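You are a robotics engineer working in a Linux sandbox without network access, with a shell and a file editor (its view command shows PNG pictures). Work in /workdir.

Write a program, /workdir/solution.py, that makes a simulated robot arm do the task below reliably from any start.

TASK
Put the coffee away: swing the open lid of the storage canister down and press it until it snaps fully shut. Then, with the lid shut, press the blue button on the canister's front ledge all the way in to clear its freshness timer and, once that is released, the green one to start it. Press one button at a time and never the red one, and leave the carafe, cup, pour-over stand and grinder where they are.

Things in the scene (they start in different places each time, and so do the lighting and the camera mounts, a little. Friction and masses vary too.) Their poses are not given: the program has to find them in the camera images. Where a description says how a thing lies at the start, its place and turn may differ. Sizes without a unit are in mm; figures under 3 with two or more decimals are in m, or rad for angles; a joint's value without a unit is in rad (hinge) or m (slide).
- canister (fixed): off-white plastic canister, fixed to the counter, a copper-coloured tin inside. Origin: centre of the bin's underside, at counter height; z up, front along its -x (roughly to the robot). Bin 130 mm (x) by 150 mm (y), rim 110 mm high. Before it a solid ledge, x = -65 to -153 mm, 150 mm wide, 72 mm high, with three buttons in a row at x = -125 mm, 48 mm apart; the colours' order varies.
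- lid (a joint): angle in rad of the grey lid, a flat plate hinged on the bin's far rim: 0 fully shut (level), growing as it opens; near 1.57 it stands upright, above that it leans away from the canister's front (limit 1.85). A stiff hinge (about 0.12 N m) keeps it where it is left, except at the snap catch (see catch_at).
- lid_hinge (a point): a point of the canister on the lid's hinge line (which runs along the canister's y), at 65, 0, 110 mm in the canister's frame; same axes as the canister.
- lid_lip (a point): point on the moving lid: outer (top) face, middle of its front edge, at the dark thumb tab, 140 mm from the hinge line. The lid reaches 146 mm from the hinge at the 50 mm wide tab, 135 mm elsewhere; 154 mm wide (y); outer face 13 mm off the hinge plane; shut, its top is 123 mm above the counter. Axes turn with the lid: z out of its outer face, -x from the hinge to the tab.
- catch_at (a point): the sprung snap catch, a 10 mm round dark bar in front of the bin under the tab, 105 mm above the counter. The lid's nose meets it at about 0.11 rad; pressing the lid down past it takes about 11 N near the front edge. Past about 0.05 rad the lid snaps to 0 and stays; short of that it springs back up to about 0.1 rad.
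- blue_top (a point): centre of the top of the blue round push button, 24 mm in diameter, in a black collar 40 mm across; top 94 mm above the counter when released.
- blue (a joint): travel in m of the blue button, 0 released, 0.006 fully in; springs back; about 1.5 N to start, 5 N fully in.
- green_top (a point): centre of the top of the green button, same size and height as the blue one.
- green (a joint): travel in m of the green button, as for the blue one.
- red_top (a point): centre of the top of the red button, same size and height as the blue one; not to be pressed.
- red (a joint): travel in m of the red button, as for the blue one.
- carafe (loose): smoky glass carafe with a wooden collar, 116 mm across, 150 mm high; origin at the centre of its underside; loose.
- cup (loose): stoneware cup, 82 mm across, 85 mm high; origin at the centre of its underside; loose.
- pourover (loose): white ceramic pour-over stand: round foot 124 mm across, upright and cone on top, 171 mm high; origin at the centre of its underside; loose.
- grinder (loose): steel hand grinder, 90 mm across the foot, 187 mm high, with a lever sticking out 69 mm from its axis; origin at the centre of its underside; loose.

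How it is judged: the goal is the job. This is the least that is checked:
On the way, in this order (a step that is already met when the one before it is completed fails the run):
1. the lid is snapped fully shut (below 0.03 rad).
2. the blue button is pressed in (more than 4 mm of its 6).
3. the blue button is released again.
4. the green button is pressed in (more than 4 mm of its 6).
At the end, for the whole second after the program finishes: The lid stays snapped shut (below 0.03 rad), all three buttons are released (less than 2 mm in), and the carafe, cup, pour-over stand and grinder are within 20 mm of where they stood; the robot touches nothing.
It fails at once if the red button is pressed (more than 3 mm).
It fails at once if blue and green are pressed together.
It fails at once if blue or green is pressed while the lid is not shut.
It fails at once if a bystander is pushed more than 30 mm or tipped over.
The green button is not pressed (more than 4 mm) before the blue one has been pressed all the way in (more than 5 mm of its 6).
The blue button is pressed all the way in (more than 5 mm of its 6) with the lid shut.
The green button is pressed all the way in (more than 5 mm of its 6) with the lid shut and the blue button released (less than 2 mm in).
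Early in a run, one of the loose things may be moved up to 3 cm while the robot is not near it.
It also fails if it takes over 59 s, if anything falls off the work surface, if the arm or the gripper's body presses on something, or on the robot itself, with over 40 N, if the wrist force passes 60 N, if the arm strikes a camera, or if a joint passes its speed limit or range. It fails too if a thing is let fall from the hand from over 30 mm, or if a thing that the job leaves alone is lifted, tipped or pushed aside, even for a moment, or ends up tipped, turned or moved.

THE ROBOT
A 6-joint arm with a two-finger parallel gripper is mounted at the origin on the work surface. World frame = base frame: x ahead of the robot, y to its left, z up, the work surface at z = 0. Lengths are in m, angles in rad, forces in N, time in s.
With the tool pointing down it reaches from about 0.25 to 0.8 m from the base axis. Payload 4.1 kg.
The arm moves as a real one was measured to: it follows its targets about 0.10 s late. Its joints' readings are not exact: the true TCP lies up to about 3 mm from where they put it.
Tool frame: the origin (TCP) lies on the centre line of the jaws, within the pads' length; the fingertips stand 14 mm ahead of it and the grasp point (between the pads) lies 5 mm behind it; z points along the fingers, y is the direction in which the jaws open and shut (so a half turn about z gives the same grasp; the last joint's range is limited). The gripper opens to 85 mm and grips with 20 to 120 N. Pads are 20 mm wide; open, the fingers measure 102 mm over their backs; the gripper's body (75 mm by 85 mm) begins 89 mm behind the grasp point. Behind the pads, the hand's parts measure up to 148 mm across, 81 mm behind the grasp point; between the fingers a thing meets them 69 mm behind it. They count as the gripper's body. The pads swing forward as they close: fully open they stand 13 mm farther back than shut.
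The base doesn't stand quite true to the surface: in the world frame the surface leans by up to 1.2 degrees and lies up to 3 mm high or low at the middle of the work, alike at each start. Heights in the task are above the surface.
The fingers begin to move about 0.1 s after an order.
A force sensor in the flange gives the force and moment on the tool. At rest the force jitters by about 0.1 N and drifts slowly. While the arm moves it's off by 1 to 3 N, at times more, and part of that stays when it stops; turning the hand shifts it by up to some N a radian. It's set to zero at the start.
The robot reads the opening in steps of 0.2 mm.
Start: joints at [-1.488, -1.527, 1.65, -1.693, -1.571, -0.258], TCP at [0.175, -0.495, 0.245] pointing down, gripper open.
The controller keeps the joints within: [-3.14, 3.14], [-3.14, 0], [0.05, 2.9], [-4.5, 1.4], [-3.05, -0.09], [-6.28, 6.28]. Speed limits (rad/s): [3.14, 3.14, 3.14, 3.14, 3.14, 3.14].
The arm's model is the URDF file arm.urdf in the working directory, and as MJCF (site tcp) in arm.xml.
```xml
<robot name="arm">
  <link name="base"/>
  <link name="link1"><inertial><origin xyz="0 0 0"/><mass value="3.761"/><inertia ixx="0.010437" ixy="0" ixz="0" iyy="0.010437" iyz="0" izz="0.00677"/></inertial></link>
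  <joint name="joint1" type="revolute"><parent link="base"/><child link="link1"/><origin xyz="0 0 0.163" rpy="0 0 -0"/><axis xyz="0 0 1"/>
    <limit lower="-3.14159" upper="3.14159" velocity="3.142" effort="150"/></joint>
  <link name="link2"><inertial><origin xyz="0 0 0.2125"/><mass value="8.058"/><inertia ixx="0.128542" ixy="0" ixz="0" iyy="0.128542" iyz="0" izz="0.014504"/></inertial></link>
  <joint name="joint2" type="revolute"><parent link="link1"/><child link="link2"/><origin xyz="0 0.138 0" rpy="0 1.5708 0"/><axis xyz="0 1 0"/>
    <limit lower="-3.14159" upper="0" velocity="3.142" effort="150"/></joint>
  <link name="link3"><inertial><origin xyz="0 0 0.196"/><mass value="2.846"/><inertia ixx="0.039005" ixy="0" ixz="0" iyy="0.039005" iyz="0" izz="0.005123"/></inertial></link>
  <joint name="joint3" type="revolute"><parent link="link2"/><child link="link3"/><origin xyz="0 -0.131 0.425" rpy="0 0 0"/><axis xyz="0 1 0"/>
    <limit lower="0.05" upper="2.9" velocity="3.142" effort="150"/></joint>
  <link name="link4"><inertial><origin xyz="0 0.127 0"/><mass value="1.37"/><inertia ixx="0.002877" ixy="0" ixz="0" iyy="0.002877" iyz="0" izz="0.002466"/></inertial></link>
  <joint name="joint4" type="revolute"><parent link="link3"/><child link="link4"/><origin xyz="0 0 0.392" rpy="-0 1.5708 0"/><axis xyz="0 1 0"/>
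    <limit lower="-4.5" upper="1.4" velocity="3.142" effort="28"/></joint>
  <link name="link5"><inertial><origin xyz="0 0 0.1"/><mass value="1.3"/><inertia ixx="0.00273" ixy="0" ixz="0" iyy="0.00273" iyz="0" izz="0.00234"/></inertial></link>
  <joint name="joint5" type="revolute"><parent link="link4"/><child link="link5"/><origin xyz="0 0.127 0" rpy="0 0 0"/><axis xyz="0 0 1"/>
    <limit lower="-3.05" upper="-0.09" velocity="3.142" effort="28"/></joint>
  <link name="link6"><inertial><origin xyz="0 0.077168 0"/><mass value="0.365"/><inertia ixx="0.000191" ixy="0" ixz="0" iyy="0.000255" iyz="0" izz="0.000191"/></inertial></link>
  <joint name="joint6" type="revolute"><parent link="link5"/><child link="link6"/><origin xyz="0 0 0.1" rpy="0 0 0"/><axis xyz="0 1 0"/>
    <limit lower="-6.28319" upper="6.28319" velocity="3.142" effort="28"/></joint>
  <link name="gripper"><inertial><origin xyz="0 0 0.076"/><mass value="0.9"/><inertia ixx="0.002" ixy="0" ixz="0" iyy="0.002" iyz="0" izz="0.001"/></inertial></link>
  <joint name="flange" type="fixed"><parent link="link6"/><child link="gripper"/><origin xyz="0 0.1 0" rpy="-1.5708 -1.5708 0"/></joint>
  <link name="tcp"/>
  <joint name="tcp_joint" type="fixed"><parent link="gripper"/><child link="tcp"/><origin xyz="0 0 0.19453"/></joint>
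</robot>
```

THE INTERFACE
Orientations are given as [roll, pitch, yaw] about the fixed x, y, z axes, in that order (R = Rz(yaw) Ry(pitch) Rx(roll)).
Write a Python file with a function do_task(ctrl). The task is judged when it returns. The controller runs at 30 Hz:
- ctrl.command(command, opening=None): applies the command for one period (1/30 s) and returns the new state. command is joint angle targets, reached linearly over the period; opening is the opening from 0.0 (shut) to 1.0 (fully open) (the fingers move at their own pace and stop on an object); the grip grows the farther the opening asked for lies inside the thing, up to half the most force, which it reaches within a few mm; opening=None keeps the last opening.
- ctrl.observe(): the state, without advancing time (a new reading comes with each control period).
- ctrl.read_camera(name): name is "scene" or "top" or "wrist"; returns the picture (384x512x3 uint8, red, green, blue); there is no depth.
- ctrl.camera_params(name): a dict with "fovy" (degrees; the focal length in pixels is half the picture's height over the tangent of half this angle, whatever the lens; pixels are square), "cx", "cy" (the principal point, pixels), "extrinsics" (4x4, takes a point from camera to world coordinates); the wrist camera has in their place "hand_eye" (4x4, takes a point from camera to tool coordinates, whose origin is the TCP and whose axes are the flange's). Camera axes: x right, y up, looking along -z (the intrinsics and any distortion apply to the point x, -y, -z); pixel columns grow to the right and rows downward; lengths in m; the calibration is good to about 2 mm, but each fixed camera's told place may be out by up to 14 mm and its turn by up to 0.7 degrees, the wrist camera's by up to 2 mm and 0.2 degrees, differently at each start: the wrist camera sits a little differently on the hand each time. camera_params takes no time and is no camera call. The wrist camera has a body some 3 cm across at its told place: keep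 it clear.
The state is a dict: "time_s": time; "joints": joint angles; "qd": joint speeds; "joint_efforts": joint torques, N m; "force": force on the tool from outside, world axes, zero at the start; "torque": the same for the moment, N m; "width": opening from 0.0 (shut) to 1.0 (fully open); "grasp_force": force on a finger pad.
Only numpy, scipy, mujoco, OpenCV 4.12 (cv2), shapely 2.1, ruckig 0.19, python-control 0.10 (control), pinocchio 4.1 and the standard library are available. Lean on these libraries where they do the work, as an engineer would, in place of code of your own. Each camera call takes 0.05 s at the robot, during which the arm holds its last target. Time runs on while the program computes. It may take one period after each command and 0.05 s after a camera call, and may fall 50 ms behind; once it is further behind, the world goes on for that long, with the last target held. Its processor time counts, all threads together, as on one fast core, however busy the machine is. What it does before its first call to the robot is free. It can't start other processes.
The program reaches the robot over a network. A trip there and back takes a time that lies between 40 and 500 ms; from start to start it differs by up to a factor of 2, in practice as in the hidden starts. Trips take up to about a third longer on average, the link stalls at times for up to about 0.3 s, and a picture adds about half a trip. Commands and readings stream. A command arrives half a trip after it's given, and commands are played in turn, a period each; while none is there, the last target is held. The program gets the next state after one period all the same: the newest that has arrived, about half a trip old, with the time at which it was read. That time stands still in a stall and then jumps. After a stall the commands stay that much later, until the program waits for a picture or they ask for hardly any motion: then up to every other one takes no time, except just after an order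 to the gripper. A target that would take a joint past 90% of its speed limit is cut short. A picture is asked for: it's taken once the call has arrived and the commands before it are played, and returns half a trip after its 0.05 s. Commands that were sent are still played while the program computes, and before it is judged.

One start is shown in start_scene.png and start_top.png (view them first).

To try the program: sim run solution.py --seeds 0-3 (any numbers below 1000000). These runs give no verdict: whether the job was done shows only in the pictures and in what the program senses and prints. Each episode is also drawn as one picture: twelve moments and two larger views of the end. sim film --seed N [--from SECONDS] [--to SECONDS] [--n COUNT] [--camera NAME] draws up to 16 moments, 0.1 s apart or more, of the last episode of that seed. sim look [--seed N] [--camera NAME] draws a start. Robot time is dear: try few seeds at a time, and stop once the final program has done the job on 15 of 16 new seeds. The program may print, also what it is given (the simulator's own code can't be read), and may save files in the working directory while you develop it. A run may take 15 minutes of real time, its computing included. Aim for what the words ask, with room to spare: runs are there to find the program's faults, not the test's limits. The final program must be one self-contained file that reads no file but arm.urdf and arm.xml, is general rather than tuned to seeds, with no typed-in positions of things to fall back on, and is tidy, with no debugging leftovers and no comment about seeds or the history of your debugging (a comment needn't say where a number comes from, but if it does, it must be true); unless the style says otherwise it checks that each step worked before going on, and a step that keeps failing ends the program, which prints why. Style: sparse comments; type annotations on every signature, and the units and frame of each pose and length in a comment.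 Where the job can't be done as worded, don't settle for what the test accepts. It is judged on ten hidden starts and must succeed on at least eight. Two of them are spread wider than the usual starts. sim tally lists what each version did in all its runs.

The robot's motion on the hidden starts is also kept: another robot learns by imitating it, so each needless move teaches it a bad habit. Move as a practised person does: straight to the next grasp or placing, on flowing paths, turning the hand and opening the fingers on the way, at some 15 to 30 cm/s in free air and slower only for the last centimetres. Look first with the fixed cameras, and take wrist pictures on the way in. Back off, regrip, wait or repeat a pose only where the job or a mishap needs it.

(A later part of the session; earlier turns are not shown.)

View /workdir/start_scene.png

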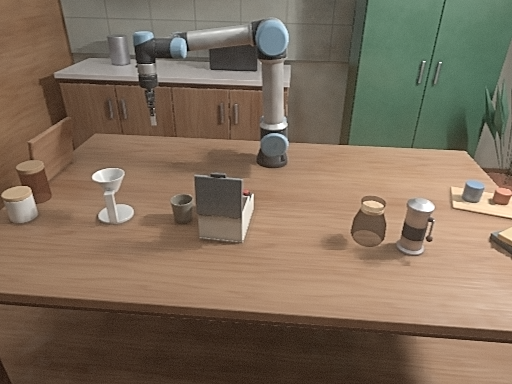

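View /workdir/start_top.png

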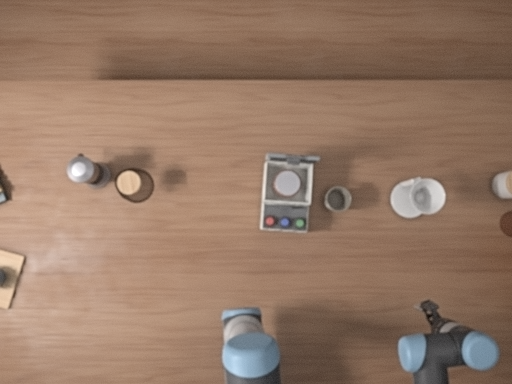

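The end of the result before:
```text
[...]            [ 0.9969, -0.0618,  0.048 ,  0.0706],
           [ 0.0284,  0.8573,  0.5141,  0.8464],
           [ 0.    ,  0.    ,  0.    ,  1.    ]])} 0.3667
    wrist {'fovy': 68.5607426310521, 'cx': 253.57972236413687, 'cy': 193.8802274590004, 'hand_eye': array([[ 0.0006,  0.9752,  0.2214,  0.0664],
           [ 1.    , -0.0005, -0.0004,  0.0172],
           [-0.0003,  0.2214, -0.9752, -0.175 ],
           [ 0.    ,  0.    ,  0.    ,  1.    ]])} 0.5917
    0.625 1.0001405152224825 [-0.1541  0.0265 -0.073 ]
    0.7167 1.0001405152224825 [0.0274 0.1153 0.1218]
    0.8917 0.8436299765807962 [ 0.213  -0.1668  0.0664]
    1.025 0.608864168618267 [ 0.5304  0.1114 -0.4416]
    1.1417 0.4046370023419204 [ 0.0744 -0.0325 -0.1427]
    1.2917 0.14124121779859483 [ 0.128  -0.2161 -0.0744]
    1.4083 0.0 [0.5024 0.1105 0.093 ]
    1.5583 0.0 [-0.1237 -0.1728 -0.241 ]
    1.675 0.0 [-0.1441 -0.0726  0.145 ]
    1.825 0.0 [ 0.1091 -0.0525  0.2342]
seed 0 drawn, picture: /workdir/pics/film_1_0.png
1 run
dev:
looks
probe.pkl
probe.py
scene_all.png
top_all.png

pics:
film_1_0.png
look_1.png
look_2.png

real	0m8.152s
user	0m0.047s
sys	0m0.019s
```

```bash
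cd /workdir; python -c "
import cv2,numpy as np,pickle,mujoco
d=pickle.load(open('dev/probe.pkl','rb'))
t=d['top'][0][:,:,::-1]
a=cv2.resize(t[130:250,210:338],None,fx=6.4,fy=6.4,interpolation=cv2.INTER_CUBIC)
b=cv2.resize(d['wrist2'][:,:,::-1],None,fx=2,fy=2)
cv2.imwrite('dev/v.png',np.hstack([a,b]))
m=mujoco.MjModel.from_xml_path('arm.xml');D=mujoco.MjData(m);D.qpos[:]=[-1.488, -1.527, 1.65, -1.693, -1.571, -0.258];mujoco.mj_forward(m,D);print(D.site_xpos,D.site_xmat.reshape(3,3))
"
```

View /workdir/dev/v.png

```text
[[ 0.17544426 -0.49459554  0.24488619]] [[ 3.34241155e-01 -9.42487547e-01 -2.72902620e-04]
 [-9.42487222e-01 -3.34241266e-01  7.82848123e-04]
 [-8.29039924e-04 -4.45282840e-06 -9.99999656e-01]]
```

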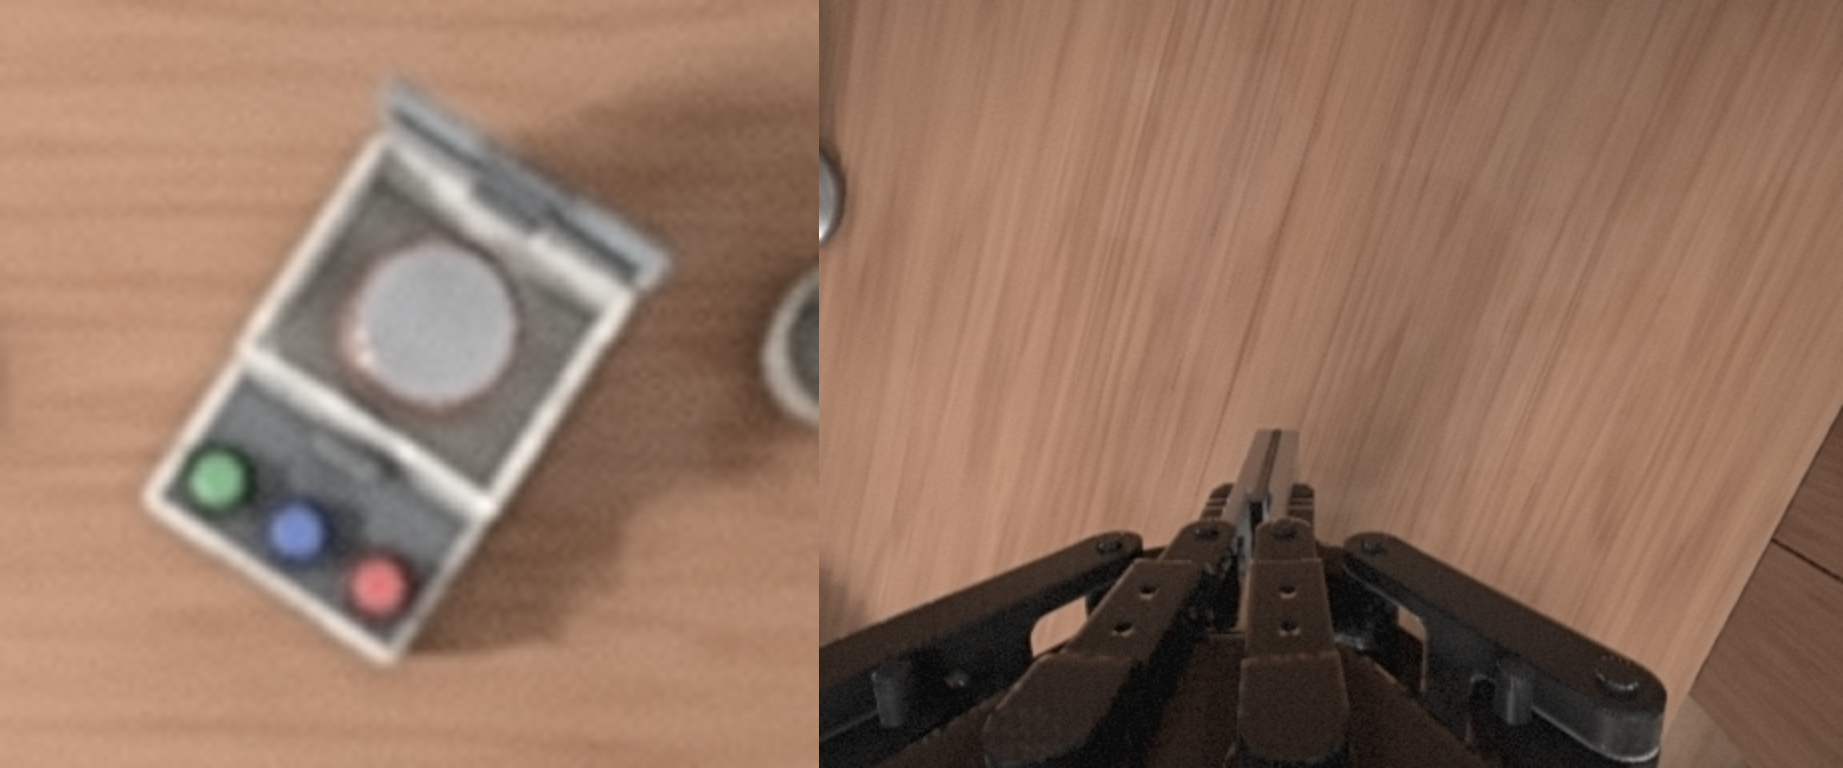

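```bash
cd /workdir; for s in $(seq 16 47); do p=$(sim look --seed $s --camera top | awk '{print $2}'); mv $p dev/looks/top_$s.png; done
cat > dev/vis.py <<'E'
from dataclasses import dataclass
from itertools import product
import cv2, numpy as np
from scipy.spatial.transform import Rotation
COLOURS=("red","green","blue")
BUTTON_X,BUTTON_Z,BUTTON_PITCH,BUTTON_RADIUS=-0.125,0.094,0.048,0.012
HINGE=np.array([0.065,0,0.110])
@dataclass
class View:
    image: np.ndarray
    pose: np.ndarray
    focal: float
    centre: np.ndarray
    def project(self,p):
        c=(p-self.pose[:3,3])@self.pose[:3,:3]*[1,-1,-1]
        return self.centre+self.focal*c[...,:2]/c[...,2:]
    def at_height(self,px,z):
        d=self.pose[:3,:3]@np.append((px-self.centre)/self.focal*[1,-1],-1)
        return self.pose[:3,3]+d*(z-self.pose[2,3])/d[2]
def blobs(view,ch):
    rgb=cv2.GaussianBlur(view.image,(0,0),0.8).astype(np.float32)
    own=rgb[...,ch]; a,b=rgb[...,ch-1],rgb[...,ch-2]
    ex=own-np.maximum(a,b)
    if ch==0: ex=ex-2*np.abs(a-b)
    mask=(ex>np.maximum(10,0.14*own)).astype(np.uint8)
    n,lab,st,cen=cv2.connectedComponentsWithStats(mask)
    r=view.focal*BUTTON_RADIUS/(view.pose[2,3]-BUTTON_Z)
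    fill=st[:,4]/(np.pi*r*r)
    return [(cen[i],fill[i]) for i in range(1,n) if 0.3<fill[i]<2.5]
E
cat > dev/t1.py <<'E'
import sys;sys.path.insert(0,'dev')
from vis import *
import pickle
p=pickle.load(open('dev/probe.pkl','rb'))['top'][1]
tiles=[]
for s in range(48):
    im=cv2.imread(f'dev/looks/top_{s}.png')[:,:,::-1].copy()
    v=View(im,p['extrinsics'],192/np.tan(np.radians(p['fovy'])/2),np.array([p['cx'],p['cy']]))
    B=[blobs(v,c) for c in range(3)]
    best=None
    for tri in product(*B):
        P=np.array([v.at_height(t[0],BUTTON_Z) for t in tri]);m=P.mean(0)
        ax=np.linalg.svd(P-m)[2][0]; ax*=np.sign(ax[1]); o=np.argsort((P-m)@ax)
        e=np.abs(P[o]-m-np.outer([-1,0,1],ax)*.048).max()
        if best is None or e<best[0]: best=(e,m,ax,tri)
    e,m,ax,tri=best; yaw=np.arctan2(-ax[0],ax[1]); R=Rotation.from_euler('z',yaw).as_matrix(); org=m-R@[BUTTON_X,0,BUTTON_Z]
    th=np.arange(1.2,2.1,.02); y=np.linspace(-.06,.06,13)
    pts=np.array([[HINGE+[-.135*np.cos(t)+.013*np.sin(t),yy,.135*np.sin(t)+.013*np.cos(t)] for yy in y] for t in th])
    px=v.project(pts@R.T+org).astype(np.float32)
    c=cv2.remap(im.astype(np.float32),px[...,0],px[...,1],cv2.INTER_LINEAR)
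    w=np.median((c[...,0]-c[...,2])/(c[...,0]+c[...,2]+1),axis=1)
    k=np.flatnonzero(w<0.5*w[-1])[-1]
    print(s,[len(b) for b in B],f'e {e*1e3:.1f}',np.round([t[1] for t in tri],2),np.round(org,3),round(np.degrees(yaw)),round(th[k],2),np.round(w[-1],2),np.round(w.min(),2),[tuple(im[int(t[0][1]+.5),int(t[0][0]+.5)].tolist()) for t in tri])
    c0=v.project(org+R@[-.02,0,.1]).astype(int); t=cv2.resize(im[c0[1]-50:c0[1]+50,c0[0]-50:c0[0]+50],None,fx=2.5,fy=2.5,interpolation=cv2.INTER_CUBIC)
    for q in px[k]: cv2.circle(t,tuple(((q-c0+50.5)*2.5).astype(int).tolist()),1,(255,255,0),-1)
    tiles.append(t)
cv2.imwrite('dev/v.png',np.vstack([np.hstack(tiles[i*8:i*8+8]) for i in range(6)])[:,:,::-1])
E
python dev/t1.py
```

View /workdir/dev/v.png

```text
Traceback (most recent call last):
  File "/workdir/dev/t1.py", line 16, in <module>
    e,m,ax,tri=best; yaw=np.arctan2(-ax[0],ax[1]); R=Rotation.from_euler('z',yaw).as_matrix(); org=m-R@[BUTTON_X,0,BUTTON_Z]
    ^^^^^^^^^^
TypeError: cannot unpack non-iterable NoneType object
```

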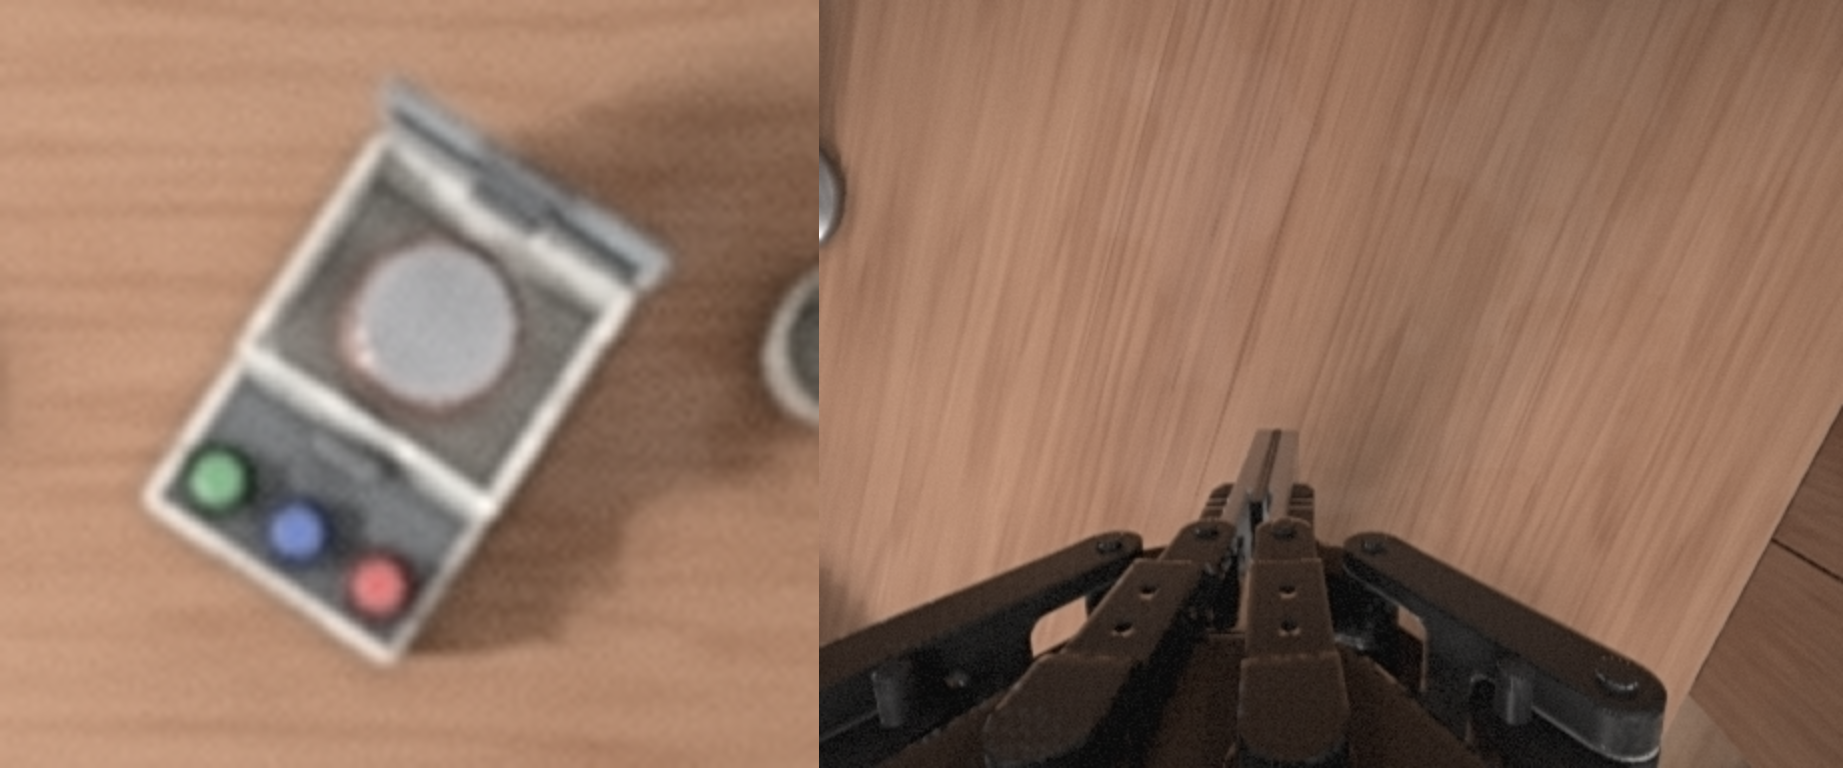

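```bash
cd /workdir; python - <<'E'
s=open('dev/vis.py').read()
s=s[:s.index('def blobs')]+'''
def blobs(view,ch):
    rgb=view.image.astype(np.float32)
    own=rgb[...,ch]; a,b=rgb[...,ch-1],rgb[...,ch-2]
    ex=own-np.maximum(a,b)
    if ch==0: ex=ex-np.abs(a-b)
    ex=np.maximum(ex,0)
    r=view.focal*BUTTON_RADIUS/(view.pose[2,3]-BUTTON_Z)
    resp=cv2.GaussianBlur(ex,(0,0),0.55*r)-cv2.GaussianBlur(ex,(0,0),1.1*r)
    pk=(resp==cv2.dilate(resp,np.ones((7,7))))&(resp>2)
    rows,cols=np.nonzero(pk); o=np.argsort(-resp[rows,cols])[:5]
    out=[]
    for y,x in zip(rows[o],cols[o]):
        h=int(1.4*r+.5); w=cv2.getRectSubPix(ex,(2*h+1,2*h+1),(float(x),float(y)))
        m=cv2.moments(np.clip(w/np.percentile(w,85)-.35,0,.3))
        out.append((np.array([x-h+m['m10']/m['m00'],y-h+m['m01']/m['m00']]),resp[y,x]))
    return out
'''
open('dev/vis.py','w').write(s)
E
sed -i 's/\[len(b) for b in B\]/[[round(float(x[1])) for x in b[:3]] for b in B]/' dev/t1.py; python dev/t1.py
```

View /workdir/dev/v.png

```text
0 [[34, 4, 3], [15], [22, 7, 4]] e 0.1 [34.01 15.17 21.96] [ 0.606 -0.094  0.   ] -34 1.48 0.23 -0.01 [(224, 125, 123), (133, 182, 140), (119, 138, 201)]
1 [[24, 3, 3], [14], [16, 6, 5]] e 0.8 [24.41 14.21 16.23] [0.596 0.041 0.   ] 33 1.36 0.21 -0.0 [(157, 86, 84), (126, 171, 131), (81, 97, 142)]
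2 [[26, 3, 3], [12], [20, 6, 4]] e 0.5 [25.96 12.21 20.01] [0.597 0.038 0.   ] -14 1.54 0.23 -0.02 [(174, 99, 98), (107, 147, 113), (93, 108, 166)]
3 [[30, 5, 4], [16], [19, 6, 5]] e 0.9 [30.21 16.23 18.99] [ 0.619 -0.009  0.   ] 7 1.5 0.2 -0.01 [(202, 114, 113), (137, 191, 145), (106, 123, 176)]
4 [[29, 4, 3], [14], [20, 5, 5]] e 1.2 [29.39 13.52 19.57] [0.564 0.097 0.   ] -15 1.66 0.21 -0.01 [(190, 104, 103), (120, 163, 126), (109, 129, 183)]
5 [[28, 5, 3], [14], [21, 7, 6]] e 0.2 [28.33 14.2  21.16] [ 0.672 -0.009  0.   ] -26 1.44 0.22 -0.02 [(180, 99, 99), (118, 166, 127), (99, 119, 179)]
6 [[27, 4, 4], [13], [18, 6, 4]] e 0.4 [26.88 13.35 18.39] [ 0.634 -0.066  0.   ] -32 1.3 0.23 0.01 [(190, 106, 103), (128, 165, 129), (109, 119, 169)]
7 [[35, 3, 3], [16], [26, 7, 5]] e 0.3 [35.19 16.14 25.97] [0.538 0.16  0.   ] -5 1.52 0.2 -0.02 [(232, 129, 129), (146, 201, 157), (124, 145, 219)]
8 [[31, 3, 3], [15], [19, 5, 3]] e 0.2 [31.36 14.96 18.91] [0.579 0.168 0.   ] 10 1.48 0.22 -0.01 [(203, 112, 110), (121, 171, 129), (100, 116, 170)]
9 [[26, 4, 2], [16], [20, 7, 7]] e 1.0 [26.31 15.85 19.8 ] [ 0.621 -0.035  0.   ] 7 1.54 0.22 0.0 [(183, 105, 103), (132, 182, 138), (108, 124, 180)]
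10 [[23, 5, 3], [11], [18, 5, 4]] e 1.2 [22.83 10.65 18.42] [ 0.642 -0.091  0.   ] -17 1.22 0.22 0.08 [(166, 95, 92), (107, 137, 108), (102, 115, 166)]
11 [[29, 4, 2], [15], [25, 6, 6]] e 1.3 [29.11 15.39 25.2 ] [0.551 0.083 0.   ] -5 1.6 0.23 -0.0 [(204, 120, 119), (133, 182, 140), (118, 143, 214)]
12 [[31, 3, 3], [15], [23, 6, 5]] e 0.4 [30.68 15.19 22.9 ] [0.619 0.105 0.   ] -15 1.68 0.21 -0.03 [(204, 116, 116), (136, 188, 145), (118, 138, 202)]
13 [[29, 3, 2], [13], [19, 7, 6]] e 0.8 [28.61 12.77 19.41] [ 0.6   -0.026  0.   ] -17 1.58 0.21 0.01 [(192, 107, 105), (124, 163, 128), (110, 126, 180)]
14 [[31, 4, 3], [15], [21, 6, 4]] e 0.6 [31.42 15.17 20.86] [ 0.596 -0.149  0.   ] -7 1.68 0.21 -0.02 [(192, 102, 102), (119, 168, 126), (91, 111, 171)]
15 [[26, 3, 3], [13], [22, 5, 5]] e 0.7 [26.4  12.8  21.66] [0.598 0.034 0.   ] -9 1.44 0.21 0.03 [(201, 120, 117), (134, 169, 134), (122, 137, 196)]
16 [[30, 3, 3], [13], [22, 5, 5]] e 0.8 [29.93 12.74 22.4 ] [ 0.607 -0.15   0.   ] 1 1.36 0.23 -0.0 [(189, 102, 102), (111, 153, 117), (101, 121, 184)]
17 [[30, 3, 2], [16], [21, 6, 4]] e 0.7 [29.71 15.57 20.53] [ 0.634 -0.101  0.   ] -2 1.48 0.19 -0.0 [(204, 115, 113), (138, 184, 142), (113, 128, 184)]
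18 [[27, 3, 2], [16], [22, 5, 5]] e 0.7 [26.67 15.84 22.42] [0.645 0.064 0.   ] -33 1.5 0.21 -0.01 [(186, 109, 107), (130, 181, 137), (95, 118, 182)]
19 [[23, 3, 2], [12], [17, 5, 5]] e 0.6 [23.32 12.02 16.61] [0.647 0.067 0.   ] -43 1.4 0.23 0.01 [(179, 107, 105), (119, 153, 120), (111, 119, 164)]
20 [[29, 6, 3], [14], [21, 7, 4]] e 0.7 [28.63 13.56 21.06] [ 0.637 -0.067  0.   ] -4 1.32 0.21 0.04 [(188, 104, 104), (117, 164, 126), (99, 118, 179)]
21 [[24, 5, 4], [11], [16, 5, 3]] e 0.1 [23.65 11.14 16.15] [ 0.609 -0.036  0.   ] -49 1.3 0.22 0.02 [(181, 105, 102), (124, 155, 123), (105, 114, 158)]
22 [[33, 4, 4], [17], [25, 7, 7]] e 0.3 [33.26 16.54 25.04] [ 0.584 -0.063  0.   ] -10 1.4 0.21 -0.01 [(222, 125, 125), (139, 195, 149), (121, 144, 216)]
23 [[29, 5, 5], [15], [24, 6, 4]] e 0.7 [28.95 14.51 24.18] [0.594 0.055 0.   ] -34 1.52 0.21 -0.01 [(205, 122, 121), (133, 180, 140), (119, 141, 210)]
24 [[27, 4, 3], [14], [18, 6, 4]] e 0.9 [26.7  13.69 18.4 ] [ 0.563 -0.109  0.   ] 9 1.38 0.24 0.0 [(179, 101, 100), (114, 159, 121), (97, 111, 163)]
25 [[28, 4, 4], [14], [19, 6, 5]] e 1.1 [27.95 13.52 18.71] [ 0.612 -0.046  0.   ] 5 1.56 0.21 0.02 [(203, 118, 116), (127, 168, 132), (113, 126, 177)]
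26 [[29, 4, 2], [13], [20, 7, 7]] e 1.2 [28.84 12.67 19.86] [ 0.575 -0.139  0.   ] -15 1.32 0.22 0.01 [(184, 98, 97), (112, 150, 116), (101, 116, 171)]
27 [[32, 5, 3], [13], [22, 6, 4]] e 0.9 [32.09 12.78 21.69] [0.623 0.056 0.   ] -4 1.3 0.23 -0.0 [(193, 101, 100), (106, 147, 112), (105, 123, 184)]
28 [[34, 4, 3], [13], [20, 6, 5]] e 0.9 [33.64 13.06 20.33] [ 0.628 -0.02   0.   ] -13 1.48 0.22 -0.02 [(212, 114, 113), (121, 166, 129), (109, 127, 185)]
29 [[34, 3], [14], [21, 6, 4]] e 0.3 [34.31 14.13 21.37] [ 0.592 -0.08   0.   ] 2 1.36 0.24 0.04 [(214, 115, 113), (121, 166, 127), (105, 123, 183)]
30 [[29, 3, 3], [12], [20, 8, 5]] e 0.4 [29.31 11.58 19.71] [0.584 0.017 0.   ] 1 1.58 0.24 0.02 [(194, 106, 105), (116, 148, 117), (110, 122, 176)]
31 [[33, 4, 2], [12], [22, 6, 4]] e 1.3 [32.8  11.88 21.84] [ 0.609 -0.158  0.   ] -14 1.22 0.2 0.08 [(204, 109, 108), (110, 150, 116), (97, 115, 177)]
32 [[31, 4, 3], [15], [20, 7, 5]] e 0.3 [30.76 14.63 20.03] [0.638 0.096 0.   ] 8 1.32 0.23 0.01 [(212, 121, 120), (129, 178, 137), (106, 125, 182)]
33 [[30, 4, 2], [16], [22, 6, 4]] e 0.1 [30.45 16.43 22.25] [0.601 0.051 0.   ] 2 1.44 0.22 -0.01 [(206, 117, 116), (142, 196, 150), (114, 135, 198)]
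34 [[27, 3, 3], [13], [23, 6, 6]] e 0.8 [27.19 13.32 22.88] [0.557 0.169 0.   ] -5 1.22 0.24 0.06 [(201, 114, 111), (136, 172, 134), (121, 133, 194)]
35 [[24, 3, 3], [11], [20, 7, 7]] e 0.2 [23.89 11.31 20.14] [ 0.648 -0.096  0.   ] 21 1.48 0.21 0.04 [(173, 99, 97), (115, 146, 115), (104, 116, 170)]
36 [[27, 3, 3], [13], [20, 6, 4]] e 0.3 [27.36 12.89 19.97] [ 0.669 -0.012 -0.   ] -20 1.42 0.23 0.0 [(181, 100, 99), (119, 157, 123), (104, 117, 173)]
37 [[34, 5, 3], [14], [22, 6, 6]] e 0.5 [33.88 13.91 22.44] [ 0.591 -0.105  0.   ] 15 1.56 0.23 -0.01 [(203, 104, 103), (118, 163, 124), (102, 124, 188)]
38 [[25, 3, 3], [14], [20, 6, 6]] e 0.7 [24.89 13.66 19.57] [0.602 0.011 0.   ] 3 1.38 0.23 0.02 [(174, 98, 96), (119, 161, 124), (111, 127, 180)]
39 [[29, 4, 3], [13], [19, 5, 5]] e 1.2 [28.92 12.53 18.65] [ 0.595 -0.09   0.   ] -10 1.68 0.24 -0.01 [(185, 100, 99), (107, 148, 113), (88, 103, 157)]
40 [[30, 3, 3], [13], [19, 6, 4]] e 0.6 [29.92 13.14 18.68] [ 0.598 -0.078  0.   ] -52 1.6 0.22 0.0 [(206, 114, 112), (119, 155, 120), (114, 126, 177)]
41 [[31, 3, 3], [14], [22, 6, 4]] e 0.2 [31.14 13.97 21.71] [ 0.575 -0.001  0.   ] 26 1.58 0.24 0.06 [(212, 118, 116), (132, 170, 132), (115, 132, 191)]
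42 [[21, 3, 2], [15], [21, 6, 4]] e 0.5 [21.33 14.77 21.27] [ 0.648 -0.016  0.   ] 21 1.36 0.22 0.01 [(150, 82, 80), (123, 166, 126), (106, 118, 176)]
43 [[28, 3, 2], [13], [20, 5, 3]] e 0.1 [28.1  13.12 19.81] [ 0.57  -0.138  0.   ] -5 1.7 0.23 -0.02 [(178, 96, 94), (107, 151, 114), (89, 108, 163)]
44 [[27, 4, 2], [12], [18, 6, 6]] e 0.9 [27.42 12.2  18.39] [ 0.559 -0.148  0.   ] 35 1.64 0.22 -0.02 [(184, 105, 104), (112, 152, 118), (96, 111, 163)]
45 [[30, 5, 3], [15], [21, 6, 6]] e 0.3 [30.22 14.73 20.73] [ 0.586 -0.1    0.   ] -10 1.66 0.23 -0.01 [(197, 109, 108), (131, 178, 137), (107, 124, 182)]
46 [[27, 4, 4], [12], [23, 7, 6]] e 0.8 [26.66 11.9  22.63] [0.612 0.013 0.   ] 18 1.36 0.21 0.01 [(175, 98, 96), (109, 151, 117), (95, 117, 181)]
47 [[29, 3, 3], [16], [21, 6, 4]] e 0.2 [29.08 15.5  21.25] [0.678 0.013 0.   ] -41 1.56 0.23 -0.01 [(197, 112, 111), (124, 174, 131), (108, 127, 186)]
```

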